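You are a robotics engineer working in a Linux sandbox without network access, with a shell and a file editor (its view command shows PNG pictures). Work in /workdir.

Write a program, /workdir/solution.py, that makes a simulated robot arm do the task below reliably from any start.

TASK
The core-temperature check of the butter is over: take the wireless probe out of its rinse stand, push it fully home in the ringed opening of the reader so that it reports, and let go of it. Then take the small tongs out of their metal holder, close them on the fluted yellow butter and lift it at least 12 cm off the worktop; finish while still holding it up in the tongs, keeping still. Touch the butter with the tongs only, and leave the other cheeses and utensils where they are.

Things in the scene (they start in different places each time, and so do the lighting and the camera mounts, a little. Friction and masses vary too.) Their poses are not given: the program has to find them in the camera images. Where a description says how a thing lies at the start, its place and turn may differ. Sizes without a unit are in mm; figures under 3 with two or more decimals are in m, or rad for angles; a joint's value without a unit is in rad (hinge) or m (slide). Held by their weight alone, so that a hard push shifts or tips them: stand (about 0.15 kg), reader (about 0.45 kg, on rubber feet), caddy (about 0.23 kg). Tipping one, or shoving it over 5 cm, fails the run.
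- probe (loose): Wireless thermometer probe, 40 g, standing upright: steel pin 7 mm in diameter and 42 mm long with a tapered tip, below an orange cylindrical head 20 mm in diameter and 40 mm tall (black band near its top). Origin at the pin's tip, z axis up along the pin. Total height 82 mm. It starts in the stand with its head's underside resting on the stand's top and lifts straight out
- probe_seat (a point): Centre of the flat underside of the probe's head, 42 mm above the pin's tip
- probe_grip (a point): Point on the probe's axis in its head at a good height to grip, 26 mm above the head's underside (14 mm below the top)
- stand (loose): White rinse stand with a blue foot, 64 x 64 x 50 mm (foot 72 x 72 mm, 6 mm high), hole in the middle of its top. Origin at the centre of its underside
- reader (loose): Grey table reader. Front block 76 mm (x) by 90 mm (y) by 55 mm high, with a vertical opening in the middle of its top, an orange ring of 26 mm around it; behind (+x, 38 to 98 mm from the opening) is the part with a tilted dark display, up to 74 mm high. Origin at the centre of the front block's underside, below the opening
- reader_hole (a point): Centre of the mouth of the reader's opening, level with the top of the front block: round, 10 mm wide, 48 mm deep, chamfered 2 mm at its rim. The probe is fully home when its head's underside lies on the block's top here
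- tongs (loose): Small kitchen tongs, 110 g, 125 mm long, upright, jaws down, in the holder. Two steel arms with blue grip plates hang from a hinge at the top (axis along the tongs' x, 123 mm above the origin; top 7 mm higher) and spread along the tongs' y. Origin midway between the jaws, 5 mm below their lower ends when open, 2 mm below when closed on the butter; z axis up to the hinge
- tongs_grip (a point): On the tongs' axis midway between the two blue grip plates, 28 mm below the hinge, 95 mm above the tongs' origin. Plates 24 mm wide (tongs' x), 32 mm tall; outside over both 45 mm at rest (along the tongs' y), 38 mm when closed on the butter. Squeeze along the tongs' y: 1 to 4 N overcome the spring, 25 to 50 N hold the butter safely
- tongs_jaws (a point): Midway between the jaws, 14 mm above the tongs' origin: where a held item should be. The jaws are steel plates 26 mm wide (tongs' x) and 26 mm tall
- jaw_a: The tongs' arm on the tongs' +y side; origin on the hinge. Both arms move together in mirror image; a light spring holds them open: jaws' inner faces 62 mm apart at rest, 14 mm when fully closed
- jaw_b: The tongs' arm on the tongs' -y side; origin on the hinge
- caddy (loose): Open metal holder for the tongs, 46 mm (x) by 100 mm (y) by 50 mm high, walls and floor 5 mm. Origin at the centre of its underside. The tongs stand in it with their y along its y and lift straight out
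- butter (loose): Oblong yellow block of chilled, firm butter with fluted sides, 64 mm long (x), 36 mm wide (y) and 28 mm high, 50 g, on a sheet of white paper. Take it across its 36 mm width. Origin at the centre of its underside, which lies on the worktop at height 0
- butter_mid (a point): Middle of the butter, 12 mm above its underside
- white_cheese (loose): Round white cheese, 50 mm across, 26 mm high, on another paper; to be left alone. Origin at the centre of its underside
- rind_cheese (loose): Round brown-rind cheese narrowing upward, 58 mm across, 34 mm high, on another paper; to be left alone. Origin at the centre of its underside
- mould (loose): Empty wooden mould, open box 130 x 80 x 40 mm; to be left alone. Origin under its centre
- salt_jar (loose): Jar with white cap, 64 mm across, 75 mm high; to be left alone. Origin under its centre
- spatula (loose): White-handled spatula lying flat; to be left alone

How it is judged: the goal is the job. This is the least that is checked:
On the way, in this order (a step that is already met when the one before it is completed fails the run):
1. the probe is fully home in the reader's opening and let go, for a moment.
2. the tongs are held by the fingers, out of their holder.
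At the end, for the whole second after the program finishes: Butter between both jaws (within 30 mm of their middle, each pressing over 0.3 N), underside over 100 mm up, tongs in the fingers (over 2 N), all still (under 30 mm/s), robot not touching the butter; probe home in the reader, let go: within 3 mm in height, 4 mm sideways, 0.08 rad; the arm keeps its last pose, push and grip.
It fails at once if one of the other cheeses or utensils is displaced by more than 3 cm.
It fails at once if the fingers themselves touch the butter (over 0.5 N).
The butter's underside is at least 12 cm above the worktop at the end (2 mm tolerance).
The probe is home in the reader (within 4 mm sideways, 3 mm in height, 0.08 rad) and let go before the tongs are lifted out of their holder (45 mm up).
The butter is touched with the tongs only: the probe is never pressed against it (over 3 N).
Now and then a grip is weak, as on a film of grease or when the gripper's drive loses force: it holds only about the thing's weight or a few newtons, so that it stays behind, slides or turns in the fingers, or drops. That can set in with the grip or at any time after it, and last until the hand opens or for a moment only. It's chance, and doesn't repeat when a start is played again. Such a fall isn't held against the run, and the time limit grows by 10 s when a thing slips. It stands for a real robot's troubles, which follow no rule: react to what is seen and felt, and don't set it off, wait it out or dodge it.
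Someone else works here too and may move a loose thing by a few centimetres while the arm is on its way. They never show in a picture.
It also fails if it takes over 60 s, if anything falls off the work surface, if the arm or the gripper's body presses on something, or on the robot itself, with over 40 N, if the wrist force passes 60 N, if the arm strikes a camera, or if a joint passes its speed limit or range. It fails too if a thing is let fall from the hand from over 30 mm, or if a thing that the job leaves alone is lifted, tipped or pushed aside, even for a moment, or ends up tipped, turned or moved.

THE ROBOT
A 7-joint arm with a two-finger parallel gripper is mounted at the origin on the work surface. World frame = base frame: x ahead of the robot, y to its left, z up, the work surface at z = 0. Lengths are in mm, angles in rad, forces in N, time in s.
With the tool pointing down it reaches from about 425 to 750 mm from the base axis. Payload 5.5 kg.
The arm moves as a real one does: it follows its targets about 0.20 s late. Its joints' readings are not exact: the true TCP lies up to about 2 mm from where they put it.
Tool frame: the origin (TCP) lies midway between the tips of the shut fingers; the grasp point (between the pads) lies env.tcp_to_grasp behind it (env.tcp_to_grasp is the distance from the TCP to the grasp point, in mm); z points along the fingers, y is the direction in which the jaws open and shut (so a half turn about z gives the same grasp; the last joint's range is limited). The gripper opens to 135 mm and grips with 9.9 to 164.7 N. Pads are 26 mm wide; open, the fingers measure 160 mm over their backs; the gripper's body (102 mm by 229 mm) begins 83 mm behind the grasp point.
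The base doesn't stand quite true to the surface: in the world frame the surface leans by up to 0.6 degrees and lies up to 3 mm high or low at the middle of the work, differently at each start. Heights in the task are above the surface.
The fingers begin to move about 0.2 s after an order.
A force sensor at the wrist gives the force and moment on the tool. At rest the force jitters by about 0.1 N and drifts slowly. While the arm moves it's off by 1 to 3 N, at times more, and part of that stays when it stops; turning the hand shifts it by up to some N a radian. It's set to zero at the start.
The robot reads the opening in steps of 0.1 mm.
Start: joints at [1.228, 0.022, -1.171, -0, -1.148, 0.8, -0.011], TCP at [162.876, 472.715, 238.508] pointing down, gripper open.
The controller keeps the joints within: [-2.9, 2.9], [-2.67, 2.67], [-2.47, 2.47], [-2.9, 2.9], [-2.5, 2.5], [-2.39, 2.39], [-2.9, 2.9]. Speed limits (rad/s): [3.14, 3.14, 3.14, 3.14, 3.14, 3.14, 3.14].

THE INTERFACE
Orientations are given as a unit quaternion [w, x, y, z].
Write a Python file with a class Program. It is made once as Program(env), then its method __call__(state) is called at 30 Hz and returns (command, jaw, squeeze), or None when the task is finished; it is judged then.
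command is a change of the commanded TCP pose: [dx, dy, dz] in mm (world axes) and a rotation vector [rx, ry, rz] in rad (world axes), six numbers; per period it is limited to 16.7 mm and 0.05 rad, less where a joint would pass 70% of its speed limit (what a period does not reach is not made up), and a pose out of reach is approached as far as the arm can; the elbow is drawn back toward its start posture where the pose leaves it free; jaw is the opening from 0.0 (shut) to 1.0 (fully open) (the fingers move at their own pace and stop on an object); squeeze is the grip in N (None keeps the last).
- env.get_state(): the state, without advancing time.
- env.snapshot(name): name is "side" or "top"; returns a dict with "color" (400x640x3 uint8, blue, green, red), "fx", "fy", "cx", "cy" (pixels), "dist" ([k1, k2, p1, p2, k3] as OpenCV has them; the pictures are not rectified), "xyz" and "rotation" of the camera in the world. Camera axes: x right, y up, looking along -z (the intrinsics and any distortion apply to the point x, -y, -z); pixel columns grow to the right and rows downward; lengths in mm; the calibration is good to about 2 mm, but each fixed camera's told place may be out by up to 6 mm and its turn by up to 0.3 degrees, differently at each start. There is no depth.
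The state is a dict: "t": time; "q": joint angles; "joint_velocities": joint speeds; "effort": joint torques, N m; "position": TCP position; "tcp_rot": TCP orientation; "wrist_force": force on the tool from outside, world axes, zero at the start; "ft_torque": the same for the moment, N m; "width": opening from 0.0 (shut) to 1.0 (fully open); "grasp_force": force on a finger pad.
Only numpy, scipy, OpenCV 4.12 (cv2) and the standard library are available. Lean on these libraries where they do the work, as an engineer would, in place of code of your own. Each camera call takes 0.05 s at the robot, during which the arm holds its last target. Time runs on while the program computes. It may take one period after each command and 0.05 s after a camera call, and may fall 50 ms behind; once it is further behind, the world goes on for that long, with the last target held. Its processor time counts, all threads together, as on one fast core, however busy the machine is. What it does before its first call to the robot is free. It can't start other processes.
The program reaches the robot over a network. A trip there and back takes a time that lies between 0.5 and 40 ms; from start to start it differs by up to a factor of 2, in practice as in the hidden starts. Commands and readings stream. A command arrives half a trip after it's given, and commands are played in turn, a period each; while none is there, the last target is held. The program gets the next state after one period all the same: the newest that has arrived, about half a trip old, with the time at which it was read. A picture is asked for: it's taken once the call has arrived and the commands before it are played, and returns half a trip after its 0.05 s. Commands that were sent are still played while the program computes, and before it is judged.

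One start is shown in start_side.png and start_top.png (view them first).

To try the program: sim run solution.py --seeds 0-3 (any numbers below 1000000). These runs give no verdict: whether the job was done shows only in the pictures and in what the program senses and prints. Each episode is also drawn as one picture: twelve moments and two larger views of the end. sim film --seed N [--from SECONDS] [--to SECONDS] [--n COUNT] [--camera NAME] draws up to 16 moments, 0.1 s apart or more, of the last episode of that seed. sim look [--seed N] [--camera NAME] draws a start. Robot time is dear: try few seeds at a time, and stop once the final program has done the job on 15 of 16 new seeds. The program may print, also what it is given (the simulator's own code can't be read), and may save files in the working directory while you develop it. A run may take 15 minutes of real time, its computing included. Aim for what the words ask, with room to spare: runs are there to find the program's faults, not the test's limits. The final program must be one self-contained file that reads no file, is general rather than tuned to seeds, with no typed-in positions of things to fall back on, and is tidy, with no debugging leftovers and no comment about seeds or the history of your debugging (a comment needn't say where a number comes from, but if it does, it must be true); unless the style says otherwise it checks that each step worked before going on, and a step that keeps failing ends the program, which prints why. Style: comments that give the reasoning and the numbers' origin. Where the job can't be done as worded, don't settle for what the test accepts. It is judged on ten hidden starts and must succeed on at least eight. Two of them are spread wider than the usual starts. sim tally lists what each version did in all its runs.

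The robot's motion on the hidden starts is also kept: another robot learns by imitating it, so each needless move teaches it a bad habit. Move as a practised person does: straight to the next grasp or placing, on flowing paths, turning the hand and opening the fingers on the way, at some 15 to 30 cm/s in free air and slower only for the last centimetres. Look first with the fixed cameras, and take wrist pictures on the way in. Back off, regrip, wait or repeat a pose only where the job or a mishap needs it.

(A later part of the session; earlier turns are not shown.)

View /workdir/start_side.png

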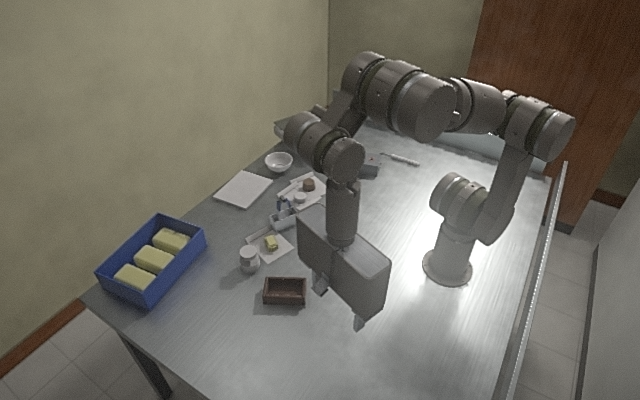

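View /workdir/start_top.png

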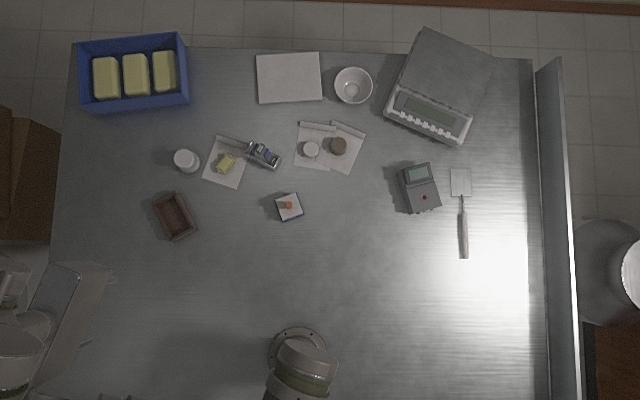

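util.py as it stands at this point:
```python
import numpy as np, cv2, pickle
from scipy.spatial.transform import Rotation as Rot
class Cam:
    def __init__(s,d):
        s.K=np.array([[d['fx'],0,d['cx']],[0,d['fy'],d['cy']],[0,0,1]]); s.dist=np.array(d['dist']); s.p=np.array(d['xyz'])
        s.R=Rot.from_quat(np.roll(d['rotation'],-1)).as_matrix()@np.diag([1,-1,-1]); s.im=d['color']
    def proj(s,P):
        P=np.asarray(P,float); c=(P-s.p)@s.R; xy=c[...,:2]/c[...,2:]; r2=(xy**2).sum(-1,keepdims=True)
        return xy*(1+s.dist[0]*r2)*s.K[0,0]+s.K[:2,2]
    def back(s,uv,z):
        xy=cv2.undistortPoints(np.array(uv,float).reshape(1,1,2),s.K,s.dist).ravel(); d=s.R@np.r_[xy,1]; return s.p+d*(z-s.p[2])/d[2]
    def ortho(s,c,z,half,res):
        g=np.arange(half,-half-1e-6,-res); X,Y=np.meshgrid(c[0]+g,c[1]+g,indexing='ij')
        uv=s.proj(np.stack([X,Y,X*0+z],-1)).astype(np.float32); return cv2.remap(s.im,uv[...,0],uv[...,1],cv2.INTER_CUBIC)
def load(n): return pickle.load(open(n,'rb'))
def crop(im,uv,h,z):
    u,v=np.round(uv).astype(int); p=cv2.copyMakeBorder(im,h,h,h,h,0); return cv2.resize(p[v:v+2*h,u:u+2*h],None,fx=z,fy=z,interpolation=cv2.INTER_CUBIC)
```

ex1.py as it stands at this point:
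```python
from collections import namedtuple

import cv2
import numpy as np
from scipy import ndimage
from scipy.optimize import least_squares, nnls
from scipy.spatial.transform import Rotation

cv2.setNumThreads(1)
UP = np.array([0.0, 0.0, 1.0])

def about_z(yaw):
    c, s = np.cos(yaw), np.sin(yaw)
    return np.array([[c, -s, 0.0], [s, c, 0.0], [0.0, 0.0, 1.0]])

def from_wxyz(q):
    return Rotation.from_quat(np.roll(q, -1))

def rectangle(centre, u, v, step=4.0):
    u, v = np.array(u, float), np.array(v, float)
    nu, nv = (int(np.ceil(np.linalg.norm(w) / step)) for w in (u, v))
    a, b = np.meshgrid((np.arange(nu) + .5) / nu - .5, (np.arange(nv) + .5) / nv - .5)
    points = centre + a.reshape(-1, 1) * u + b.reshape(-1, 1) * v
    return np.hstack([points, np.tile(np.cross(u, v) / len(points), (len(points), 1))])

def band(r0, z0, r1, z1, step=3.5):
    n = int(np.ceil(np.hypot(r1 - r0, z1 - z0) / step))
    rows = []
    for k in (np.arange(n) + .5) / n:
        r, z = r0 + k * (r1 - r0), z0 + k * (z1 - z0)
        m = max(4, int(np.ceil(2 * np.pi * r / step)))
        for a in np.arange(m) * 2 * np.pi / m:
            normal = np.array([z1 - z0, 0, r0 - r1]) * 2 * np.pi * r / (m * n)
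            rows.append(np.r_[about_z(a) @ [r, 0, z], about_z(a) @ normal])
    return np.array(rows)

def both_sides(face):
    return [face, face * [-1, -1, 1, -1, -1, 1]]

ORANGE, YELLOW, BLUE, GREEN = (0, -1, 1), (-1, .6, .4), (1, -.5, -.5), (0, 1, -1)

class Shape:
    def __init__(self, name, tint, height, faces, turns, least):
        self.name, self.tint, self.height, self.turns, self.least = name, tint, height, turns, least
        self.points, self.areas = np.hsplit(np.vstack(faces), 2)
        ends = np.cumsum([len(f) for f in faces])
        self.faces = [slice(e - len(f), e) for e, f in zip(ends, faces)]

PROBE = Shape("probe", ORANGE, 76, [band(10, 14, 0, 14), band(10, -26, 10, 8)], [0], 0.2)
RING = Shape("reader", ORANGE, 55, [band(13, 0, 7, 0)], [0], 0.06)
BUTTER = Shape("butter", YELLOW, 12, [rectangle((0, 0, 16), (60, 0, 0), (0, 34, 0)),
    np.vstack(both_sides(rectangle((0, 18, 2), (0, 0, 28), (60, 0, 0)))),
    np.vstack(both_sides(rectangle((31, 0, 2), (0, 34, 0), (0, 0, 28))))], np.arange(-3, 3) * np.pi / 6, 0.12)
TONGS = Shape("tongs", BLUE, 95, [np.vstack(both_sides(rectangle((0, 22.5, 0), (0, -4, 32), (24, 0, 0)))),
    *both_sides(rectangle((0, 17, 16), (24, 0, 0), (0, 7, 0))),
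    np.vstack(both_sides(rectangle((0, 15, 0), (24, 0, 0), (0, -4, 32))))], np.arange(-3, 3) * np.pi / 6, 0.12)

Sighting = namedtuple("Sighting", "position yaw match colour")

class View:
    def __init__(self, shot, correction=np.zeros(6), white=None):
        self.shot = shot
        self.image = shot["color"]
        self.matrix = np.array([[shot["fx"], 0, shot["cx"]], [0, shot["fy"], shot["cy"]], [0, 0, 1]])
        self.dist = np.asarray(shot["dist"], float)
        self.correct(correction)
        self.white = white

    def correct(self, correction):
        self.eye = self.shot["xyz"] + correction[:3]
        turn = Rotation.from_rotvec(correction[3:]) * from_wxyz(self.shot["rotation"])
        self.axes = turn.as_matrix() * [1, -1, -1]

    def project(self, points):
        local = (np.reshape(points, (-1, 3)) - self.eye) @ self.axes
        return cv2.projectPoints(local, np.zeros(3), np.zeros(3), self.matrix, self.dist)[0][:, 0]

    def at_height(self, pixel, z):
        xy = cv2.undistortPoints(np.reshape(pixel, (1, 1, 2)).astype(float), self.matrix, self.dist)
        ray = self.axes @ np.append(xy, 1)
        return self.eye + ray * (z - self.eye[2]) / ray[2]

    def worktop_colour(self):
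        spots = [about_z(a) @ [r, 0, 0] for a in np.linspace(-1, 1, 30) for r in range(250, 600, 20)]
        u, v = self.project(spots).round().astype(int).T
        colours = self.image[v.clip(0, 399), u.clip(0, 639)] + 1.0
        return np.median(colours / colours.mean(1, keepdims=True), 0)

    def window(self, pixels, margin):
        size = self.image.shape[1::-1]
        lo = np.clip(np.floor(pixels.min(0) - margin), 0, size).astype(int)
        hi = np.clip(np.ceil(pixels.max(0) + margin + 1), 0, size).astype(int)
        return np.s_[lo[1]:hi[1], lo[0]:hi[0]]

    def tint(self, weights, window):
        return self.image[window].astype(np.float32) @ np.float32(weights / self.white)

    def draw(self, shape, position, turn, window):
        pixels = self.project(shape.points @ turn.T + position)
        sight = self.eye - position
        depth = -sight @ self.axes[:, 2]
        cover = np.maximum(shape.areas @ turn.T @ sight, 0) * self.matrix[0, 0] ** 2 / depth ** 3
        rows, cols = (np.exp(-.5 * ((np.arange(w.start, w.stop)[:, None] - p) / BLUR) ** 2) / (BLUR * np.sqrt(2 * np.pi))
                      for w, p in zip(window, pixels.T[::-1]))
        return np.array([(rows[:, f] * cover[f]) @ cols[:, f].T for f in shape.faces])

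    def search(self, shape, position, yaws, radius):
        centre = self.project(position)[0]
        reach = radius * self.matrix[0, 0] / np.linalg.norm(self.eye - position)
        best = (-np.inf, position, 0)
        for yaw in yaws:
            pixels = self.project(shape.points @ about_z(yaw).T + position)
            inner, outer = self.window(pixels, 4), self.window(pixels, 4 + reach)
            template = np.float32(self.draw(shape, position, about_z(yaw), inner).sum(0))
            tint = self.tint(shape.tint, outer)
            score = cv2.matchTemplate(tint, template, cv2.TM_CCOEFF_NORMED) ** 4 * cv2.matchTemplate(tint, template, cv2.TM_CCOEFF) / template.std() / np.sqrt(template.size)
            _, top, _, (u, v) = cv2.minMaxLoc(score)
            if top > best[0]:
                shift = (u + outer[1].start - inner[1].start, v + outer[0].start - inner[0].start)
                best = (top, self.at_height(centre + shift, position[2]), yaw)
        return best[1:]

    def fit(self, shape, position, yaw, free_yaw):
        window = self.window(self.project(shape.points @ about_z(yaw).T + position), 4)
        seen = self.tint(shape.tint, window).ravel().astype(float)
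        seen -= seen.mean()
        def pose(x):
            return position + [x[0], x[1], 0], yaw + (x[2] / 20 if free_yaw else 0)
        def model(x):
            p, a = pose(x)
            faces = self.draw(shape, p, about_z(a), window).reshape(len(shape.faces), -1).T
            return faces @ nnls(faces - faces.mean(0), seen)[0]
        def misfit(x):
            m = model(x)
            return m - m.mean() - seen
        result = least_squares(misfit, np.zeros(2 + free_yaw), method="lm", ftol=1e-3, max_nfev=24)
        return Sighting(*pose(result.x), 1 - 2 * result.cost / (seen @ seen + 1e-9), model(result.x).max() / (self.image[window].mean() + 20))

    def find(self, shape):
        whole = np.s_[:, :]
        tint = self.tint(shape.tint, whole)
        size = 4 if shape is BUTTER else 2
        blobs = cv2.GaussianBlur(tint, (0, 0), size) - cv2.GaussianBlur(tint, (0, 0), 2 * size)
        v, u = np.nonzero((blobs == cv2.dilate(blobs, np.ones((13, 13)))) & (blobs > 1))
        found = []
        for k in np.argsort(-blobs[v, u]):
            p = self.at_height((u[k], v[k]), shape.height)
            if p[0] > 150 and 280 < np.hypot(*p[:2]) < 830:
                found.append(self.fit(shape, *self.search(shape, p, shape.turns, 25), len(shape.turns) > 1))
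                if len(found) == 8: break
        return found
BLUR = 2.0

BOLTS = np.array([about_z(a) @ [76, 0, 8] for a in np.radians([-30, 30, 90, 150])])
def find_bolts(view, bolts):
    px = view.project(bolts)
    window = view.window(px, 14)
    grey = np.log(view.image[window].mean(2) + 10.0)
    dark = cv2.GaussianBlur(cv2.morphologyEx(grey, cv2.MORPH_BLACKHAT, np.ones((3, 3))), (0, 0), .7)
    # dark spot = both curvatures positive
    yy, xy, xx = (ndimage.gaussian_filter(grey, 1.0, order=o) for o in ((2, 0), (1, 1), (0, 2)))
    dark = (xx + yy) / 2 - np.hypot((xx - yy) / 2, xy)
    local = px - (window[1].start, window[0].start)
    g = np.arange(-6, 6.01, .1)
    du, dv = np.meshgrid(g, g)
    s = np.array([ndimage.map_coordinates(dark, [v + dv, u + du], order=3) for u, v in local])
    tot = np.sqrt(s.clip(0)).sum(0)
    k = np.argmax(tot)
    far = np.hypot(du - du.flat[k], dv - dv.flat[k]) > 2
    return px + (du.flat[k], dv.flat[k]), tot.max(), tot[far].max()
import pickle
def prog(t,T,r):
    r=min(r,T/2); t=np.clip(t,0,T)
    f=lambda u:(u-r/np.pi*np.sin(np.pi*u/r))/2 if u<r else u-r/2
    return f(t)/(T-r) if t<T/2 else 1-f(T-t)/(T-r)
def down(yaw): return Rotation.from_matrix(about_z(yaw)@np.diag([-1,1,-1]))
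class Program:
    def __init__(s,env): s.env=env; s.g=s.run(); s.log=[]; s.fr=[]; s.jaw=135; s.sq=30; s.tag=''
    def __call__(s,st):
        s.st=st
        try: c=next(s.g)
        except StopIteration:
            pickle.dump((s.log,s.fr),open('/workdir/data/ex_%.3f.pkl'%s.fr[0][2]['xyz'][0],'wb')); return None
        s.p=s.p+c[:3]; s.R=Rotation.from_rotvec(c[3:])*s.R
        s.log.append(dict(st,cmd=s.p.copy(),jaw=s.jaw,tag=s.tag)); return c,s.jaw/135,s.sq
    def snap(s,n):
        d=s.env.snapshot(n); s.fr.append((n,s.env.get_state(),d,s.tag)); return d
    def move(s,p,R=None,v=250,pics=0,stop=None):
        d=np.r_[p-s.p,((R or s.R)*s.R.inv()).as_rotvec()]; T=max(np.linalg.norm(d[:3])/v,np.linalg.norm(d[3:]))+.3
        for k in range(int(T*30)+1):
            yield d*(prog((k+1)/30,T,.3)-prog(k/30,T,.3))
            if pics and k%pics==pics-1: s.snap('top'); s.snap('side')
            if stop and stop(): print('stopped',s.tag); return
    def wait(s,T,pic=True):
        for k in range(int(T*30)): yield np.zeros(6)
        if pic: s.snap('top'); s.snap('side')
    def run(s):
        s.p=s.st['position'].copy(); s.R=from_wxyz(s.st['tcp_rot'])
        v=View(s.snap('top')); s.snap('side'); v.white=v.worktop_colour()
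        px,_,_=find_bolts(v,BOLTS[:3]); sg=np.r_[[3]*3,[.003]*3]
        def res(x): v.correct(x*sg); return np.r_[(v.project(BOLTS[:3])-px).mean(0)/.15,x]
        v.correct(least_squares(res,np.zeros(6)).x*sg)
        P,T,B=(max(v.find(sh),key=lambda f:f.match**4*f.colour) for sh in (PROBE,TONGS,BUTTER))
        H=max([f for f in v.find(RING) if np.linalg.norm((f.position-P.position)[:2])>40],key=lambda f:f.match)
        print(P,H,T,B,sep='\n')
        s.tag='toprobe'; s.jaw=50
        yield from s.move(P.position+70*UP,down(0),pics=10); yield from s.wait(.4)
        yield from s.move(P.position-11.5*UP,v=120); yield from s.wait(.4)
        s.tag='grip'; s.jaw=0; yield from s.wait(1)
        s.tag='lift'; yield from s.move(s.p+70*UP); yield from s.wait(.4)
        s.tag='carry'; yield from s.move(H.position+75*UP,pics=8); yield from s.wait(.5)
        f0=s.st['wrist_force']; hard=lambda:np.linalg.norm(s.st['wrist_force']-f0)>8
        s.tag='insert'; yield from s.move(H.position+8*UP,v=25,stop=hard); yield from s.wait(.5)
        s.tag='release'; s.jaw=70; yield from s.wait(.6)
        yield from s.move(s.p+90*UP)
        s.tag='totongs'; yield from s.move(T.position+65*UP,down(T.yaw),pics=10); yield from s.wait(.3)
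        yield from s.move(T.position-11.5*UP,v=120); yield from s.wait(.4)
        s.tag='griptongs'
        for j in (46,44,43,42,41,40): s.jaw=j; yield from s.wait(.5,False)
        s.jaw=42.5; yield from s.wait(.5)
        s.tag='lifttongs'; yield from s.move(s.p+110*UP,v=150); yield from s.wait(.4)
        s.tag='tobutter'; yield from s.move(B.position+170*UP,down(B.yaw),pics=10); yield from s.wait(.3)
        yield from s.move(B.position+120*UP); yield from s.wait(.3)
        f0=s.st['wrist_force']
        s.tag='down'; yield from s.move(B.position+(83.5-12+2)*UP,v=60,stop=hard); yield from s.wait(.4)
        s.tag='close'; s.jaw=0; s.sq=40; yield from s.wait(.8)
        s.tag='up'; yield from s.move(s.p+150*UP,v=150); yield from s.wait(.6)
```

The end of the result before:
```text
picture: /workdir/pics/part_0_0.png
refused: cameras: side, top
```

```bash
cd /workdir; python3 - <<'E'
s=open('ex1.py').read()
s=s.replace("""            pickle.dump((s.log,s.fr),open('/workdir/data/ex_%.3f.pkl'%s.fr[0][2]['xyz'][0],'wb')); return None""","            return None")
s=s.replace("s.log=[]; s.fr=[];","s.f=open('/workdir/data/ex.pkl','wb');")
s=s.replace("s.log.append(dict(st,cmd=s.p.copy(),jaw=s.jaw,tag=s.tag));","pickle.dump(dict(st,cmd=s.p.copy(),jaw=s.jaw,tag=s.tag),s.f); s.f.flush();")
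s=s.replace("s.fr.append((n,s.env.get_state(),d,s.tag));","pickle.dump((n,s.env.get_state(),d,s.tag),s.f);")
s=s.replace("print('stopped',s.tag); return","print('stopped',s.tag); yield np.r_[0,0,s.st['position'][2]-s.p[2],0,0,0]; return")
s=s.replace("yield from s.move(H.position+8*UP,v=25,stop=hard);","yield from s.move(H.position+8*UP,v=12,stop=hard);").replace("s.sq=30","s.sq=20")
open('ex1.py','w').write(s)
E
cat >> util.py <<'E'
def loadlog(n):
    f=open(n,'rb'); L=[];F=[]
    while True:
        try: x=pickle.load(f)
        except Exception: return L,F
        (L if isinstance(x,dict) else F).append(x)
def show(L,a=0,b=99,k=1):
    np.set_printoptions(precision=1,suppress=True,linewidth=220,floatmode='fixed',sign=' ')
    for l in [l for l in L if a<=l['t']<=b][::k]:
        print('%.2f'%l['t'],l['tag'][:9],l['position'],l['cmd']-l['position'],'F',l['wrist_force'],'M',l['ft_torque']*100,'w %.1f/%.1f g %.1f'%(l['width']*135,l['jaw'],l['grasp_force']))
E
sim run ex1.py --seeds 0; python3 -c "
from util import *
L,F=loadlog('data/ex.pkl'); show(L,k=5)"
```

```text
seed 0: ran (36.49 s, 0.31 s of it while the program computed)
  peaks (forces smoothed over 0.04 s; joint_speed as a share of its limit): {'wrist_N': 24.27, 'joint_speed': 0.28}
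  printed:
    Sighting(position=array([ 501.25598586, -109.03078074,   76.        ]), yaw=0, match=np.float64(0.9906546906852612), colour=np.float64(0.26835658262614753))
    Sighting(position=array([ 426.93845741, -206.98582064,   55.        ]), yaw=0, match=np.float64(0.7489876740495693), colour=np.float64(0.08382934444013683))
    Sighting(position=array([470.61604058, 229.4816329 ,  95.        ]), yaw=np.float64(-0.31689035601741034), match=np.float64(0.9803024647630381), colour=np.float64(0.2398837710568372))
    Sighting(position=array([662.65555882,  19.43634686,  12.        ]), yaw=np.float64(0.30339089367566857), match=np.float64(0.9912933002609121), colour=np.float64(0.23666858826488418))
    stopped insert
seed 0 drawn, picture: /workdir/pics/film_6_0.png
1 run
0.00 toprobe [ 162.7  472.4  238.0] [ 0.0 -0.1 -0.0] F [ 0.0  0.0  0.0] M [-0.3 -0.2 -0.4] w 135.0/50.0 g 0.0
0.57 toprobe [ 162.7  472.4  238.0] [  7.3 -12.5  -2.0] F [ 0.0  0.0 -0.1] M [ 1.0  1.0 -0.2] w 135.0/50.0 g 0.0
0.74 toprobe [ 167.6  463.8  236.6] [ 22.1 -37.8  -6.0] F [-2.7  0.8  0.0] M [ 16.2   9.9   0.9] w 116.4/50.0 g 0.0
1.02 toprobe [ 187.7  430.8  231.9] [ 22.8 -40.4  -6.9] F [ 1.0  1.5 -0.1] M [ 12.9   3.9   0.9] w 61.4/50.0 g 0.0
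1.18 toprobe [ 205.1  401.3  227.4] [ 26.2 -46.6  -8.1] F [ 0.9 -0.4  0.1] M [ 3.4  0.4  0.4] w 50.3/50.0 g 0.0
1.45 toprobe [ 229.0  360.3  220.9] [ 23.1 -41.3  -7.2] F [ 0.4 -0.6  0.0] M [ 9.9  1.9  1.3] w 50.0/50.0 g 0.0
1.62 toprobe [ 246.6  330.3  216.1] [ 26.3 -47.0  -8.1] F [ 0.5  1.2  1.0] M [-0.1 -1.4  1.0] w 50.0/50.0 g 0.0
1.89 toprobe [ 270.6  288.6  209.6] [ 23.0 -41.0  -7.1] F [ 2.4  0.5  0.5] M [ 8.6  2.0  1.3] w 50.0/50.0 g 0.0
2.06 toprobe [ 288.1  259.0  204.8] [ 26.3 -47.0  -8.1] F [ 1.9 -0.3  0.3] M [ 1.6 -2.7  0.2] w 50.0/50.0 g 0.0
2.33 toprobe [ 311.8  217.6  198.3] [ 23.3 -41.3  -7.2] F [ 1.7  1.2  0.7] M [ 5.2  0.2  1.8] w 50.0/50.0 g 0.0
2.49 toprobe [ 329.1  187.6  193.5] [ 26.8 -47.0  -8.0] F [ 0.7 -0.6 -0.7] M [-0.0 -4.9  1.4] w 50.0/50.0 g 0.0
2.77 toprobe [ 350.5  144.8  188.8] [ 26.1 -39.9  -8.9] F [ 3.1  1.2 -1.6] M [ 3.9  1.4  1.8] w 50.0/50.0 g 0.0
2.93 toprobe [ 367.9  115.6  184.6] [ 29.5 -46.4 -10.4] F [ 2.8 -0.4  0.6] M [-1.0 -7.5  2.7] w 50.0/50.0 g 0.0
3.20 toprobe [ 388.5   73.9  174.5] [ 29.8 -40.3  -5.9] F [ 1.7 -1.9 -0.2] M [ 2.1 -0.6  2.5] w 50.0/50.0 g 0.0
3.37 toprobe [ 406.7   44.7  169.9] [ 32.3 -46.8  -7.0] F [ 2.6 -3.3 -0.2] M [-4.4 -6.2  3.4] w 50.0/50.0 g 0.0
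3.64 toprobe [ 434.8    3.3  163.8] [ 25.0 -41.1  -6.5] F [ 1.6 -1.9 -1.6] M [ 1.9 -4.4  3.1] w 50.0/50.0 g 0.0
3.81 toprobe [453.6 -26.1 159.4] [ 27.0 -47.3  -7.8] F [ 3.8 -2.9 -0.6] M [-5.2 -6.2  4.4] w 50.0/50.0 g 0.0
4.08 toprobe [477.1 -67.6 153.1] [ 20.8 -35.7  -6.2] F [ 3.5 -3.2  1.3] M [-2.1 -1.0  3.9] w 50.0/50.0 g 0.0
4.24 toprobe [492.5 -92.8 149.1] [  8.7 -16.2  -3.1] F [ 4.3 -5.1  0.7] M [-20.4 -14.6   3.2] w 50.0/50.0 g 0.0
4.52 toprobe [ 500.6 -107.6  146.7] [ 0.7 -1.4 -0.7] F [ 3.5 -3.7 -0.2] M [-13.1  -9.6   3.8] w 50.0/50.0 g 0.0
4.68 toprobe [ 501.2 -108.5  146.6] [ 0.0 -0.6 -0.6] F [ 3.0 -3.8  0.3] M [-10.6  -8.4   4.1] w 50.0/50.0 g 0.0
4.95 toprobe [ 501.4 -108.7  146.6] [-0.1 -0.3 -1.6] F [ 3.3 -3.4 -0.0] M [-8.9 -7.9  4.3] w 50.0/50.0 g 0.0
5.12 toprobe [ 501.5 -108.8  146.5] [ -0.3  -0.2 -14.5] F [ 2.9 -3.5 -0.1] M [-10.6  -6.3   4.9] w 50.0/50.0 g 0.0
5.28 toprobe [ 501.2 -108.7  139.6] [  0.1  -0.3 -27.6] F [ 3.9 -4.1  0.5] M [-9.2 -9.0  3.9] w 50.0/50.0 g 0.0
5.45 toprobe [ 501.4 -108.8  120.0] [ -0.2  -0.2 -28.0] F [ 2.9 -3.7  0.5] M [-9.7 -8.4  3.4] w 50.0/50.0 g 0.0
5.62 toprobe [ 501.3 -108.8   99.4] [ -0.1  -0.3 -26.7] F [ 2.8 -2.9  0.4] M [-9.9 -8.7  4.3] w 50.0/50.0 g 0.0
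5.78 toprobe [ 501.3 -108.8   80.0] [ -0.1  -0.3 -15.4] F [ 3.8 -4.8  0.3] M [-10.9  -7.7   4.0] w 50.0/50.0 g 0.0
5.95 toprobe [ 501.2 -108.7   68.6] [ 0.0 -0.3 -4.1] F [ 4.2 -3.6 -0.2] M [-9.4 -9.6  4.2] w 50.0/50.0 g 0.0
6.12 toprobe [ 501.4 -108.8   65.8] [-0.2 -0.2 -1.3] F [ 3.3 -3.2 -0.3] M [-9.9 -9.4  3.4] w 50.0/50.0 g 0.0
6.28 grip [ 501.5 -108.8   65.3] [-0.2 -0.2 -0.8] F [ 3.1 -3.4 -0.2] M [-9.5 -9.4  5.1] w 50.0/0.0 g 0.0
6.56 grip [ 501.4 -108.8   65.1] [-0.2 -0.2 -0.6] F [ 3.4 -3.6 -0.2] M [-10.0  -8.7   3.4] w 50.0/0.0 g 0.0
6.72 grip [ 501.4 -108.8   65.0] [-0.2 -0.2 -0.5] F [ 3.6 -3.4  0.1] M [-10.5  -9.3   4.3] w 31.4/0.0 g 0.0
6.89 grip [ 501.5 -108.8   65.0] [-0.2 -0.2 -0.5] F [ 3.4 -3.5 -0.2] M [-9.5 -8.1  4.4] w 19.4/0.0 g 20.0
7.06 grip [ 501.6 -108.8   65.1] [-0.3 -0.2 -0.6] F [ 3.4 -3.3 -0.5] M [-10.5  -8.9   3.9] w 19.4/0.0 g 20.0
7.22 grip [ 501.6 -108.8   65.1] [-0.4 -0.2 -0.6] F [ 3.3 -3.3 -0.4] M [-10.3  -9.6   3.3] w 19.4/0.0 g 20.0
7.39 lift [ 501.7 -108.8   65.1] [-0.4 -0.2 -0.5] F [ 3.3 -3.3 -0.4] M [-9.5 -8.9  4.5] w 19.4/0.0 g 20.0
7.66 lift [ 501.7 -108.9   65.1] [-0.5 -0.2 14.3] F [ 3.5 -3.2 -0.5] M [-10.1  -8.3   4.9] w 19.4/0.0 g 20.0
7.83 lift [ 502.2 -109.0   70.2] [-1.0 -0.1 46.8] F [ 4.4 -2.9 -2.6] M [-12.3 -17.4   4.2] w 19.4/0.0 g 20.0
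7.99 lift [ 501.6 -108.8  100.3] [-0.4 -0.2 33.9] F [ 1.6 -4.5 -0.0] M [-10.6 -12.1   2.8] w 19.4/0.0 g 20.0
8.16 lift [ 501.9 -108.9  124.3] [-0.7 -0.1 10.2] F [ 2.5 -3.7  0.8] M [ -9.9 -11.1   3.3] w 19.4/0.0 g 20.0
8.32 lift [ 501.6 -108.8  132.1] [-0.3 -0.2  2.4] F [ 3.3 -4.4  0.3] M [-11.2  -8.7   5.3] w 19.4/0.0 g 20.0
8.49 carry [ 501.4 -108.8  134.0] [-0.2 -0.3  0.5] F [ 3.4 -3.5 -0.3] M [-9.4 -8.9  5.5] w 19.4/0.0 g 20.0
8.77 carry [ 501.2 -109.2  135.0] [ -8.8 -11.5  -1.0] F [ 4.2 -3.0 -1.0] M [ -5.3 -11.6   4.4] w 19.4/0.0 g 20.0
9.03 carry [ 487.2 -125.9  137.2] [-18.7 -26.2  -4.6] F [ 2.8 -3.9  1.2] M [-5.2 -4.3  5.3] w 19.4/0.0 g 20.0
9.20 carry [ 473.8 -145.2  134.7] [-30.4 -40.0  -3.7] F [ 4.2 -4.0 -1.3] M [ -3.3 -14.6   5.1] w 19.4/0.0 g 20.0
9.47 carry [ 445.1 -183.1  132.7] [-17.1 -22.5  -2.6] F [ 3.8 -3.8  0.4] M [ -7.2 -13.4   3.9] w 19.4/0.0 g 20.0
9.74 carry [ 429.1 -204.0  130.9] [-2.2 -3.0 -0.9] F [ 3.0 -4.1 -0.5] M [-15.8  -5.8   4.9] w 19.4/0.0 g 20.0
9.91 carry [ 427.4 -206.3  130.7] [-0.4 -0.7 -0.7] F [ 3.2 -3.5 -0.4] M [-11.5  -7.6   3.7] w 19.4/0.0 g 20.0
10.07 carry [ 427.1 -206.7  130.6] [-0.2 -0.3 -0.6] F [ 3.2 -3.5 -0.1] M [-10.7  -9.0   5.5] w 19.4/0.0 g 20.0
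10.34 insert [ 427.0 -206.8  130.5] [-0.0 -0.2 -0.6] F [ 3.4 -3.6 -0.3] M [-10.4  -9.2   3.5] w 19.4/0.0 g 20.0
10.51 insert [ 426.9 -206.8  130.5] [ 0.1 -0.2 -1.5] F [ 3.5 -3.6 -0.1] M [-10.5  -9.3   3.8] w 19.4/0.0 g 20.0
10.68 insert [ 426.3 -206.5  129.7] [ 0.6 -0.4 -2.7] F [ 2.8 -3.3  0.2] M [-4.9  0.4  3.2] w 19.4/0.0 g 20.0
10.84 insert [ 426.3 -206.6  128.1] [ 0.6 -0.4 -3.1] F [ 3.3 -3.7 -0.5] M [-9.8 -8.2  3.3] w 19.4/0.0 g 20.0
11.01 insert [ 425.8 -206.3  126.2] [ 1.1 -0.7 -3.2] F [ 3.5 -3.6 -0.5] M [-9.7 -9.3  5.2] w 19.4/0.0 g 20.0
11.18 insert [ 425.9 -206.3  124.4] [ 1.0 -0.6 -3.4] F [ 2.7 -3.4 -0.7] M [-10.5  -9.0   4.7] w 19.4/0.0 g 20.0
11.34 insert [ 426.7 -206.7  122.7] [ 0.2 -0.2 -3.7] F [ 3.1 -3.4 -0.7] M [-10.4  -9.0   4.0] w 19.4/0.0 g 20.0
11.51 insert [ 427.0 -206.9  120.8] [-0.0 -0.1 -3.8] F [ 3.4 -3.5 -1.0] M [-10.7  -8.4   4.5] w 19.4/0.0 g 20.0
11.68 insert [ 427.1 -207.0  119.0] [-0.2 -0.0 -4.0] F [ 3.3 -3.9 -0.1] M [-10.0  -8.2   4.0] w 19.4/0.0 g 20.0
11.84 insert [ 427.6 -206.4  117.2] [-0.6 -0.6 -4.2] F [ 3.3 -3.8 -0.4] M [-8.4 -8.8  4.4] w 19.4/0.0 g 20.0
12.01 insert [ 427.7 -206.4  115.4] [-0.7 -0.6 -4.4] F [ 3.5 -3.9 -0.9] M [-11.1  -9.1   3.9] w 19.4/0.0 g 20.0
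12.18 insert [ 427.7 -206.4  113.5] [-0.8 -0.5 -4.5] F [ 3.8 -3.8 -0.4] M [-12.0 -11.4   3.7] w 19.4/0.0 g 20.0
12.34 insert [ 427.4 -206.3  110.6] [-0.5 -0.7 -3.6] F [ 3.3 -3.1 -0.2] M [-10.6  -7.8   4.2] w 19.4/0.0 g 20.0
12.51 insert [ 427.3 -206.3  108.3] [-0.4 -0.7 -3.3] F [ 3.4 -2.9 -0.6] M [-11.0  -8.7   4.0] w 19.4/0.0 g 20.0
12.68 insert [ 427.3 -206.2  106.2] [-0.4 -0.8 -3.2] F [ 3.3 -3.6 -0.5] M [-10.1  -9.1   4.1] w 19.4/0.0 g 20.0
12.84 insert [ 427.3 -206.2  104.2] [-0.3 -0.8 -3.2] F [ 3.1 -3.4 -0.1] M [-11.2  -3.6   3.8] w 19.4/0.0 g 20.0
13.01 insert [ 427.3 -206.2  102.2] [-0.3 -0.8 -3.2] F [ 3.5 -4.1 -0.2] M [-13.3  -2.3   4.5] w 19.4/0.0 g 20.0
13.18 insert [ 427.3 -206.2  100.2] [-0.3 -0.8 -3.2] F [ 3.1 -3.5 -0.0] M [-10.7  -1.3   3.7] w 19.4/0.0 g 20.0
13.34 insert [ 427.3 -206.2   98.2] [-0.4 -0.8 -3.2] F [ 3.0 -3.7 -0.2] M [-13.3   0.6   3.8] w 19.4/0.0 g 20.0
13.51 insert [ 427.3 -206.2   96.2] [-0.4 -0.8 -3.2] F [ 2.8 -3.2 -0.2] M [-12.2   1.2   4.2] w 19.4/0.0 g 20.0
13.68 insert [ 427.3 -206.2   94.2] [-0.4 -0.8 -3.2] F [ 3.1 -3.6 -0.1] M [-13.0   0.7   4.7] w 19.4/0.0 g 20.0
13.84 insert [ 427.3 -206.2   92.2] [-0.4 -0.8 -3.2] F [ 2.8 -3.8 -0.2] M [-12.9   1.1   4.3] w 19.4/0.0 g 20.0
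14.01 insert [ 427.3 -206.2   90.2] [-0.4 -0.8 -3.2] F [ 2.7 -3.5  0.2] M [-12.1   2.9   2.7] w 19.4/0.0 g 20.0
14.18 insert [ 427.3 -206.2   88.2] [-0.4 -0.8 -3.2] F [ 2.8 -3.2 -0.1] M [-12.6   4.4   3.9] w 19.4/0.0 g 20.0
14.34 insert [ 427.3 -206.2   86.2] [-0.4 -0.8 -3.2] F [ 2.8 -3.6 -0.1] M [-12.2   4.2   4.1] w 19.4/0.0 g 20.0
14.51 insert [ 427.3 -206.2   84.2] [-0.4 -0.7 -3.2] F [ 3.0 -3.5  0.3] M [-13.9   4.6   2.8] w 19.4/0.0 g 20.0
14.68 insert [ 427.2 -206.6   82.2] [-0.2 -0.3 -3.2] F [ 3.3 -3.4 -0.5] M [-7.5 -3.4  3.0] w 19.4/0.0 g 20.0
14.84 insert [ 427.0 -206.9   80.2] [-0.1 -0.0 -3.2] F [ 3.0 -3.4 -0.6] M [-8.9 -4.8  4.1] w 19.4/0.0 g 20.0
15.01 insert [ 427.0 -206.9   78.2] [-0.1 -0.1 -3.2] F [ 3.0 -3.7 -0.5] M [-7.7 -6.7  4.5] w 19.4/0.0 g 20.0
15.18 insert [ 427.0 -206.9   76.2] [-0.1 -0.1 -3.2] F [ 3.1 -3.3 -0.1] M [-9.8 -6.3  4.4] w 19.4/0.0 g 20.0
15.34 insert [ 427.0 -206.9   74.2] [-0.1 -0.1 -3.2] F [ 3.0 -3.6 -0.7] M [-10.3  -8.2   4.2] w 19.4/0.0 g 20.0
15.51 insert [ 427.0 -206.9   72.2] [-0.0 -0.1 -3.2] F [ 3.2 -3.7 -0.3] M [-9.0 -8.5  4.5] w 19.4/0.0 g 20.0
15.68 insert [ 427.0 -206.9   70.2] [-0.0 -0.1 -3.2] F [ 4.1 -3.6 -0.5] M [-9.2 -8.2  5.0] w 19.4/0.0 g 20.0
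15.84 insert [ 427.1 -207.0   69.6] [-0.1 -0.0  0.1] F [ 0.6 -1.3 17.8] M [ 44.0  69.4   4.0] w 19.4/0.0 g 20.0
16.01 insert [ 427.1 -207.0   69.6] [-0.1 -0.0  0.1] F [ 0.6 -1.4 17.9] M [ 43.6  69.0   4.4] w 19.4/0.0 g 20.0
16.18 insert [ 427.1 -207.0   69.6] [-0.1 -0.0  0.1] F [ 0.6 -1.4 17.9] M [ 44.5  68.9   3.8] w 19.4/0.0 g 20.0
16.45 release [ 427.1 -207.0   69.6] [-0.1 -0.0  0.1] F [ 0.6 -1.4 17.8] M [ 43.0  68.3   4.3] w 19.4/70.0 g 20.0
16.62 release [ 427.0 -206.9   69.4] [-0.1 -0.1  0.2] F [ 2.6 -3.2 -2.0] M [-4.8  0.3  3.9] w 21.8/70.0 g 0.0
16.78 release [ 427.1 -207.0   69.5] [-0.2 -0.0  0.2] F [ 3.2 -3.3 -0.3] M [-8.6 -8.2  4.5] w 51.2/70.0 g 0.0
16.95 release [ 427.1 -207.0   69.5] [-0.2  0.0  0.2] F [ 3.6 -3.7  0.0] M [-10.9 -10.4   2.5] w 69.2/70.0 g 0.0
17.22 release [ 427.1 -207.0   69.5] [-0.2 -0.0  9.2] F [ 3.5 -3.5 -0.1] M [-11.4  -9.0   4.1] w 70.0/70.0 g 0.0
17.38 release [ 427.9 -207.4   73.2] [-1.0  0.4 42.3] F [ 3.9 -4.3 -2.4] M [-13.2 -16.0   4.4] w 70.0/70.0 g 0.0
17.55 release [ 427.5 -207.2  101.1] [-0.6  0.2 50.4] F [ 3.3 -2.0 -2.4] M [-9.1 -7.8  3.6] w 70.0/70.0 g 0.0
17.72 release [ 428.5 -207.7  135.7] [-1.6  0.7 24.0] F [ 1.4 -2.8  1.1] M [-10.8 -10.2   5.1] w 70.0/70.0 g 0.0
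17.88 totongs [ 427.7 -207.3  153.3] [ 0.1  9.3  6.3] F [ 3.8 -3.0  0.5] M [-9.9 -8.9  5.3] w 70.0/70.0 g 0.0
18.05 totongs [ 427.7 -202.0  159.0] [  3.8  40.6   0.7] F [ 2.3 -5.3 -0.3] M [-26.7  -2.4   4.7] w 70.0/70.0 g 0.0
18.32 totongs [ 431.1 -164.8  163.7] [ 4.6 44.8 -3.9] F [ 4.0 -4.5  1.2] M [-24.5  -8.0   5.0] w 70.0/70.0 g 0.0
18.49 totongs [ 433.8 -133.0  163.6] [ 6.0 54.5 -3.8] F [ 3.1 -4.3 -0.2] M [-15.0  -9.7   4.0] w 70.0/70.0 g 0.0
18.76 totongs [438.9 -83.0 163.7] [ 5.1 46.0 -3.9] F [ 3.4 -5.0  1.1] M [-21.4  -7.8   3.3] w 70.0/70.0 g 0.0
18.93 totongs [442.4 -50.4 163.7] [ 5.6 54.9 -3.9] F [ 4.4 -4.4 -0.1] M [-16.3  -9.7   4.9] w 70.0/70.0 g 0.0
19.20 totongs [ 445.3    0.4  163.7] [ 6.9 45.5 -3.8] F [ 2.5 -5.4  1.2] M [-22.3 -10.5   4.2] w 70.0/70.0 g 0.0
19.37 totongs [ 447.0   32.2  162.8] [ 9.4 55.2 -3.0] F [ 3.2 -5.0 -1.7] M [-18.0  -6.8   3.8] w 70.0/70.0 g 0.0
19.63 totongs [ 454.3   82.4  163.0] [ 6.2 46.5 -3.1] F [ 2.3 -4.3 -0.0] M [-22.6  -5.9   5.7] w 70.0/70.0 g 0.0
19.80 totongs [ 458.0  114.7  163.2] [ 6.7 55.5 -3.3] F [ 2.3 -4.4 -0.4] M [-17.7  -9.6   4.6] w 70.0/70.0 g 0.0
20.07 totongs [ 463.0  165.4  163.4] [ 5.8 45.3 -3.4] F [ 3.8 -5.6 -1.1] M [-25.0  -6.3   5.6] w 70.0/70.0 g 0.0
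20.24 totongs [ 466.5  196.0  163.6] [ 4.1 33.1 -3.6] F [ 2.4 -4.7 -0.2] M [ -7.8 -10.2   5.5] w 70.0/70.0 g 0.0
20.51 totongs [ 469.7  225.2  162.5] [ 0.9  4.3 -2.5] F [ 3.0 -4.6 -0.3] M [ -8.6 -11.2   5.4] w 70.0/70.0 g 0.0
20.68 totongs [ 470.2  228.7  161.3] [ 0.5  0.8 -1.3] F [ 3.7 -4.7 -0.4] M [-12.9 -10.1   5.1] w 70.0/70.0 g 0.0
20.95 totongs [ 470.4  230.0  160.6] [ 0.2 -0.5 -3.0] F [ 3.2 -4.8  0.1] M [-13.6 -10.1   4.7] w 70.0/70.0 g 0.0
21.12 totongs [ 470.6  230.2  160.5] [  0.0  -0.8 -18.5] F [ 3.4 -4.7 -0.1] M [-15.1  -7.9   5.7] w 70.0/70.0 g 0.0
21.28 totongs [ 470.5  230.2  150.2] [  0.1  -0.8 -28.2] F [ 3.7 -3.5  1.2] M [-11.2 -13.3   4.3] w 70.0/70.0 g 0.0
21.45 totongs [ 470.6  230.1  129.8] [  0.0  -0.6 -27.8] F [ 2.9 -5.1  0.1] M [-11.7  -8.0   5.2] w 70.0/70.0 g 0.0
21.62 totongs [ 470.8  229.5  109.4] [ -0.2  -0.0 -23.4] F [ 3.3 -4.2 -0.2] M [-13.7  -9.1   6.0] w 70.0/70.0 g 0.0
21.78 totongs [ 470.8  229.5   92.4] [-0.2  0.0 -8.9] F [ 3.8 -3.7 -0.7] M [-14.2 -10.5   4.7] w 70.0/70.0 g 0.0
21.95 totongs [ 470.8  229.5   85.7] [-0.2  0.0 -2.2] F [ 3.4 -4.6 -0.1] M [-13.8  -9.4   4.9] w 70.0/70.0 g 0.0
22.12 totongs [ 471.0  229.5   84.5] [-0.3 -0.1 -1.0] F [ 3.4 -4.9  0.1] M [-13.2  -9.1   5.6] w 70.0/70.0 g 0.0
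22.38 griptongs [ 470.9  229.5   84.1] [-0.3 -0.0 -0.6] F [ 3.3 -4.7  0.0] M [-13.7 -10.4   4.7] w 70.0/46.0 g 0.0
22.55 griptongs [ 470.9  229.5   84.1] [-0.3 -0.0 -0.6] F [ 3.3 -4.8 -0.1] M [-13.0  -9.4   5.0] w 67.7/46.0 g 0.0
22.72 griptongs [ 470.9  229.5   84.1] [-0.3 -0.1 -0.6] F [ 3.2 -4.6  1.0] M [-11.3  -8.2   5.1] w 47.5/46.0 g 1.8
22.88 griptongs [ 470.9  229.5   84.1] [-0.3 -0.0 -0.6] F [ 3.4 -4.7  4.5] M [-13.4  -8.9   5.4] w 46.1/44.0 g 3.4
23.05 griptongs [ 471.0  229.6   84.1] [-0.4 -0.1 -0.6] F [ 3.3 -4.8  7.9] M [-13.3  -9.2   4.6] w 45.2/44.0 g 4.6
23.22 griptongs [ 471.0  229.6   84.2] [-0.4 -0.1 -0.7] F [ 3.3 -4.8 11.1] M [-15.6  -7.2   5.9] w 44.1/44.0 g 6.1
23.38 griptongs [ 471.0  229.6   84.1] [-0.4 -0.1 -0.6] F [ 3.4 -4.9 11.2] M [-16.8  -7.0   5.8] w 44.1/43.0 g 6.3
23.55 griptongs [ 471.0  229.6   84.2] [-0.4 -0.1 -0.7] F [ 3.5 -4.8 13.1] M [-15.6  -5.8   5.2] w 43.6/43.0 g 6.8
23.72 griptongs [ 471.0  229.6   84.2] [-0.4 -0.1 -0.7] F [ 3.2 -4.8 14.8] M [-17.3  -3.7   6.4] w 43.2/43.0 g 7.5
23.88 griptongs [ 471.0  229.6   84.2] [-0.4 -0.1 -0.7] F [ 3.3 -4.9 14.8] M [-16.6  -4.3   5.5] w 43.2/42.0 g 7.7
24.05 griptongs [ 471.0  229.6   84.2] [-0.4 -0.1 -0.7] F [ 3.4 -4.9 16.6] M [-18.2  -3.7   5.0] w 42.7/42.0 g 8.2
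24.22 griptongs [ 471.0  229.6   84.2] [-0.4 -0.1 -0.7] F [ 3.4 -5.0 18.8] M [-20.5  -2.8   4.8] w 42.2/42.0 g 9.0
24.38 griptongs [ 471.0  229.6   84.2] [-0.4 -0.1 -0.7] F [ 3.3 -5.2 18.6] M [-20.2  -1.7   6.1] w 42.2/41.0 g 9.2
24.55 griptongs [ 471.1  229.6   84.2] [-0.4 -0.1 -0.7] F [ 3.5 -5.1 20.5] M [-20.8  -1.6   5.8] w 41.7/41.0 g 9.6
24.72 griptongs [ 471.1  229.6   84.2] [-0.4 -0.1 -0.7] F [ 3.2 -5.1 22.6] M [-21.8  -0.9   4.8] w 41.3/41.0 g 10.5
24.88 griptongs [ 471.1  229.6   84.2] [-0.5 -0.1 -0.7] F [ 3.4 -5.0 22.9] M [-21.5  -0.3   5.5] w 41.3/40.0 g 10.7
25.05 griptongs [ 471.1  229.6   84.2] [-0.5 -0.1 -0.7] F [ 3.4 -5.2 24.7] M [-24.8   0.2   6.5] w 40.7/40.0 g 11.0
25.22 griptongs [ 471.2  229.7   84.2] [-0.6 -0.2 -0.7] F [ 3.2 -4.8 13.3] M [-12.9  -2.8   5.1] w 40.1/40.0 g 6.7
25.38 griptongs [ 471.2  229.7   84.2] [-0.6 -0.2 -0.7] F [ 3.3 -4.8 12.9] M [-12.9  -3.6   5.7] w 40.1/42.5 g 7.1
25.55 griptongs [ 471.1  229.6   84.1] [-0.5 -0.1 -0.6] F [ 1.8 -5.7 -0.2] M [-22.8  11.2   5.3] w 41.3/42.5 g 1.0
25.72 griptongs [ 471.1  229.6   84.1] [-0.5 -0.1 -0.6] F [ 3.2 -4.5 -1.0] M [-13.1 -12.1   5.6] w 42.5/42.5 g 1.6
25.99 lifttongs [ 471.1  229.6   84.1] [-0.5 -0.1  0.7] F [ 3.4 -4.9 -1.0] M [-14.2  -9.2   5.9] w 42.5/42.5 g 1.6
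26.16 lifttongs [ 471.1  229.6   84.1] [-0.5 -0.1 17.0] F [ 3.4 -5.0 -1.1] M [-12.8  -9.6   6.0] w 42.5/42.5 g 1.6
26.32 lifttongs [ 472.1  230.1   91.9] [-1.4 -0.6 34.1] F [ 3.4 -5.0 -1.8] M [-12.8 -12.4   5.4] w 42.5/42.5 g 1.6
26.49 lifttongs [ 470.8  229.5  114.4] [-0.2  0.0 36.6] F [ 3.7 -4.4 -0.2] M [-13.3  -9.5   5.3] w 42.5/42.5 g 1.6
26.66 lifttongs [ 471.4  229.8  141.7] [-0.8 -0.3 34.2] F [ 3.2 -2.7 -0.2] M [-13.0  -9.9   5.0] w 42.5/42.5 g 1.6
26.82 lifttongs [ 471.5  229.8  167.4] [-0.9 -0.3 24.8] F [ 1.5 -5.3 -1.4] M [-12.9 -11.1   5.3] w 42.5/42.5 g 1.6
26.99 lifttongs [ 471.4  229.8  186.8] [-0.8 -0.3  6.7] F [ 2.7 -5.3 -0.0] M [-13.0  -9.2   5.0] w 42.5/42.5 g 1.5
27.16 lifttongs [ 471.1  229.6  193.2] [-0.5 -0.2  0.3] F [ 3.2 -5.3 -0.8] M [-14.3  -8.5   5.7] w 42.5/42.5 g 1.6
27.32 lifttongs [ 471.0  229.6  194.5] [-0.3 -0.1 -1.0] F [ 3.7 -4.5 -1.2] M [-13.1 -10.5   5.9] w 42.5/42.5 g 1.6
27.59 tobutter [ 471.0  229.6  194.9] [ 5.7 -6.8 -1.7] F [ 3.4 -4.5 -1.1] M [-14.0  -8.5   5.5] w 42.5/42.5 g 1.6
27.76 tobutter [ 473.9  226.0  195.9] [ 27.6 -30.4  -4.3] F [ 2.1 -2.7  0.1] M [ 1.0  1.9  4.9] w 42.5/42.5 g 1.6
28.03 tobutter [ 497.0  198.7  194.1] [ 32.6 -33.8  -4.1] F [ 3.2 -3.0 -0.2] M [-2.3  1.7  3.8] w 42.5/42.5 g 1.6
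28.20 tobutter [ 518.5  176.1  193.0] [ 39.2 -41.9  -4.7] F [ 1.9 -3.5 -1.3] M [-6.8 -5.6  4.6] w 42.5/42.5 g 1.6
28.47 tobutter [ 552.4  139.0  190.9] [ 33.4 -35.5  -4.3] F [ 1.4 -3.9 -1.7] M [-3.0 -0.2  4.5] w 42.5/42.5 g 1.6
28.63 tobutter [ 574.7  115.3  189.9] [ 39.1 -42.6  -5.0] F [ 2.7 -2.9 -1.6] M [-5.8 -7.2  3.9] w 42.5/42.5 g 1.6
28.91 tobutter [ 609.1   77.6  187.7] [ 32.8 -35.5  -4.5] F [ 2.1 -2.4 -1.2] M [ 1.1  2.3  2.7] w 42.5/42.5 g 1.6
29.07 tobutter [ 631.1   54.4  186.8] [ 29.8 -33.1  -4.7] F [ 4.1 -3.0 -0.8] M [ -8.6 -11.1   2.4] w 42.5/42.5 g 1.6
29.34 tobutter [ 656.1   26.6  184.7] [ 6.5 -7.1 -2.7] F [ 3.2 -1.9 -0.4] M [-10.7 -11.7   2.6] w 42.5/42.5 g 1.6
29.51 tobutter [ 660.8   21.8  183.6] [ 1.8 -2.4 -1.6] F [ 2.8 -1.9 -1.3] M [-10.5 -10.0   2.6] w 42.5/42.5 g 1.6
29.77 tobutter [ 662.4   20.2  182.7] [ 0.3 -0.8 -1.5] F [ 2.8 -1.8 -1.0] M [-5.7 -7.6  2.5] w 42.5/42.5 g 1.6
29.94 tobutter [ 662.7   19.9  182.7] [ -0.0  -0.5 -22.3] F [ 3.0 -1.9 -1.3] M [-6.1 -8.1  2.7] w 42.5/42.5 g 1.6
30.11 tobutter [ 662.2   19.8  168.0] [  0.5  -0.4 -33.6] F [ 2.1 -2.6  0.6] M [ -6.5 -10.6   3.1] w 42.5/42.5 g 1.5
30.27 tobutter [ 661.8   19.8  141.9] [ 0.9 -0.3 -9.9] F [ 3.7 -2.2 -2.8] M [-5.9 -8.9  3.5] w 42.5/42.5 g 1.6
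30.44 tobutter [ 661.8   19.8  131.8] [ 0.9 -0.3  0.2] F [ 3.6 -2.7 -2.4] M [ -6.4 -12.0   2.9] w 42.5/42.5 g 1.6
30.72 down [ 662.8   19.8  132.3] [-0.1 -0.4 -0.8] F [ 2.7 -2.0 -1.0] M [-6.7 -9.6  2.5] w 42.5/42.5 g 1.6
30.88 down [ 662.9   19.8  132.0] [-0.3 -0.4 -7.0] F [ 2.9 -2.2 -0.5] M [-7.0 -7.6  3.4] w 42.5/42.5 g 1.6
31.05 down [ 662.7   19.8  127.4] [ -0.1  -0.4 -12.4] F [ 3.0 -2.1 -1.1] M [-7.1 -8.2  3.4] w 42.5/42.5 g 1.6
31.22 down [ 663.0   19.8  119.2] [ -0.3  -0.4 -14.2] F [ 3.7 -2.2 -0.7] M [-6.7 -9.8  2.9] w 42.5/42.5 g 1.6
31.38 down [ 663.2   19.8  110.4] [ -0.6  -0.4 -15.4] F [ 2.8 -2.1 -1.5] M [-6.5 -7.4  3.0] w 42.5/42.5 g 1.6
31.55 down [ 663.6   19.8  101.7] [ -1.0  -0.4 -14.8] F [ 3.1 -2.2 -0.6] M [-7.2 -7.3  3.5] w 42.5/42.5 g 1.6
31.72 down [ 663.7   19.8   93.4] [-1.1 -0.4 -7.9] F [ 2.6 -1.6 -1.5] M [-6.1 -6.9  3.1] w 42.5/42.5 g 1.6
31.88 down [ 663.1   19.8   88.1] [-0.4 -0.4 -2.6] F [ 2.9 -2.0 -1.4] M [-7.1 -7.6  2.6] w 42.5/42.5 g 1.6
32.05 down [ 663.1   19.8   86.7] [-0.4 -0.4 -1.2] F [ 3.1 -2.1 -0.9] M [-6.5 -7.4  3.3] w 42.5/42.5 g 1.6
32.32 close [ 663.2   19.8   86.2] [-0.6 -0.4 -0.7] F [ 3.2 -2.3 -1.1] M [-6.8 -9.3  2.4] w 42.5/0.0 g 1.6
32.48 close [ 663.3   19.8   86.0] [-0.6 -0.4 -0.5] F [ 3.0 -2.1 -0.8] M [-5.9 -7.6  3.0] w 40.2/0.0 g 1.8
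32.65 close [ 663.3   19.8   86.0] [-0.6 -0.4 -0.5] F [ 2.8 -2.4  0.7] M [-8.7 -1.5  2.3] w 37.6/0.0 g 40.0
32.82 close [ 663.3   19.8   86.0] [-0.6 -0.4 -0.5] F [ 2.8 -2.3  2.5] M [-9.7  2.0  4.1] w 37.6/0.0 g 40.0
32.98 close [ 663.3   19.8   86.0] [-0.7 -0.4 -0.5] F [ 2.6 -2.2  4.2] M [-9.4  1.9  2.5] w 37.6/0.0 g 40.0
33.26 up [ 663.2   19.8   85.6] [-0.6 -0.4  2.8] F [ 4.2 -2.3  3.6] M [ -9.6 -35.0   1.8] w 37.6/0.0 g 40.0
33.42 up [ 662.7   19.8   85.8] [-0.0 -0.4 22.2] F [ 2.2 -2.2 -2.6] M [-8.1  2.6  3.0] w 37.6/0.0 g 40.0
33.59 up [ 663.0   19.8   98.8] [-0.3 -0.4 34.2] F [ 3.5 -2.6 -1.9] M [-7.1 -7.8  3.3] w 37.6/0.0 g 40.0
33.76 up [ 662.6   19.8  121.1] [ 0.0 -0.4 36.9] F [ 4.0 -2.9 -2.9] M [-5.0 -9.5  2.7] w 37.6/0.0 g 40.0
33.92 up [ 662.9   19.8  147.5] [-0.2 -0.4 35.5] F [ 4.1 -2.5 -0.9] M [-5.7 -8.7  2.9] w 37.6/0.0 g 40.0
34.09 up [ 663.3   19.8  174.9] [-0.6 -0.4 33.1] F [ 3.2 -2.7 -0.4] M [ -7.1 -10.6   2.9] w 37.6/0.0 g 40.0
34.26 up [ 662.1   19.8  204.0] [ 0.5 -0.3 26.1] F [ 2.6 -3.7 -1.0] M [ -6.5 -13.4   2.8] w 37.6/0.0 g 40.0
34.42 up [ 660.8   19.7  227.1] [ 1.9 -0.3  8.4] F [ 1.9 -3.0 -0.6] M [-7.4 -3.7  2.9] w 37.6/0.0 g 40.0
34.59 up [ 662.0   19.8  235.5] [ 0.7 -0.3 -0.0] F [ 2.8 -2.5 -1.1] M [-5.5 -8.1  3.0] w 37.6/0.0 g 40.0
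34.76 up [ 662.2   19.8  236.0] [ 0.4 -0.3 -0.5] F [ 3.3 -2.0 -1.3] M [-5.7 -7.4  2.7] w 37.6/0.0 g 40.0
34.92 up [ 662.5   19.8  236.1] [ 0.1 -0.3 -0.6] F [ 3.2 -2.1 -1.5] M [-6.2 -7.8  2.9] w 37.6/0.0 g 40.0
```

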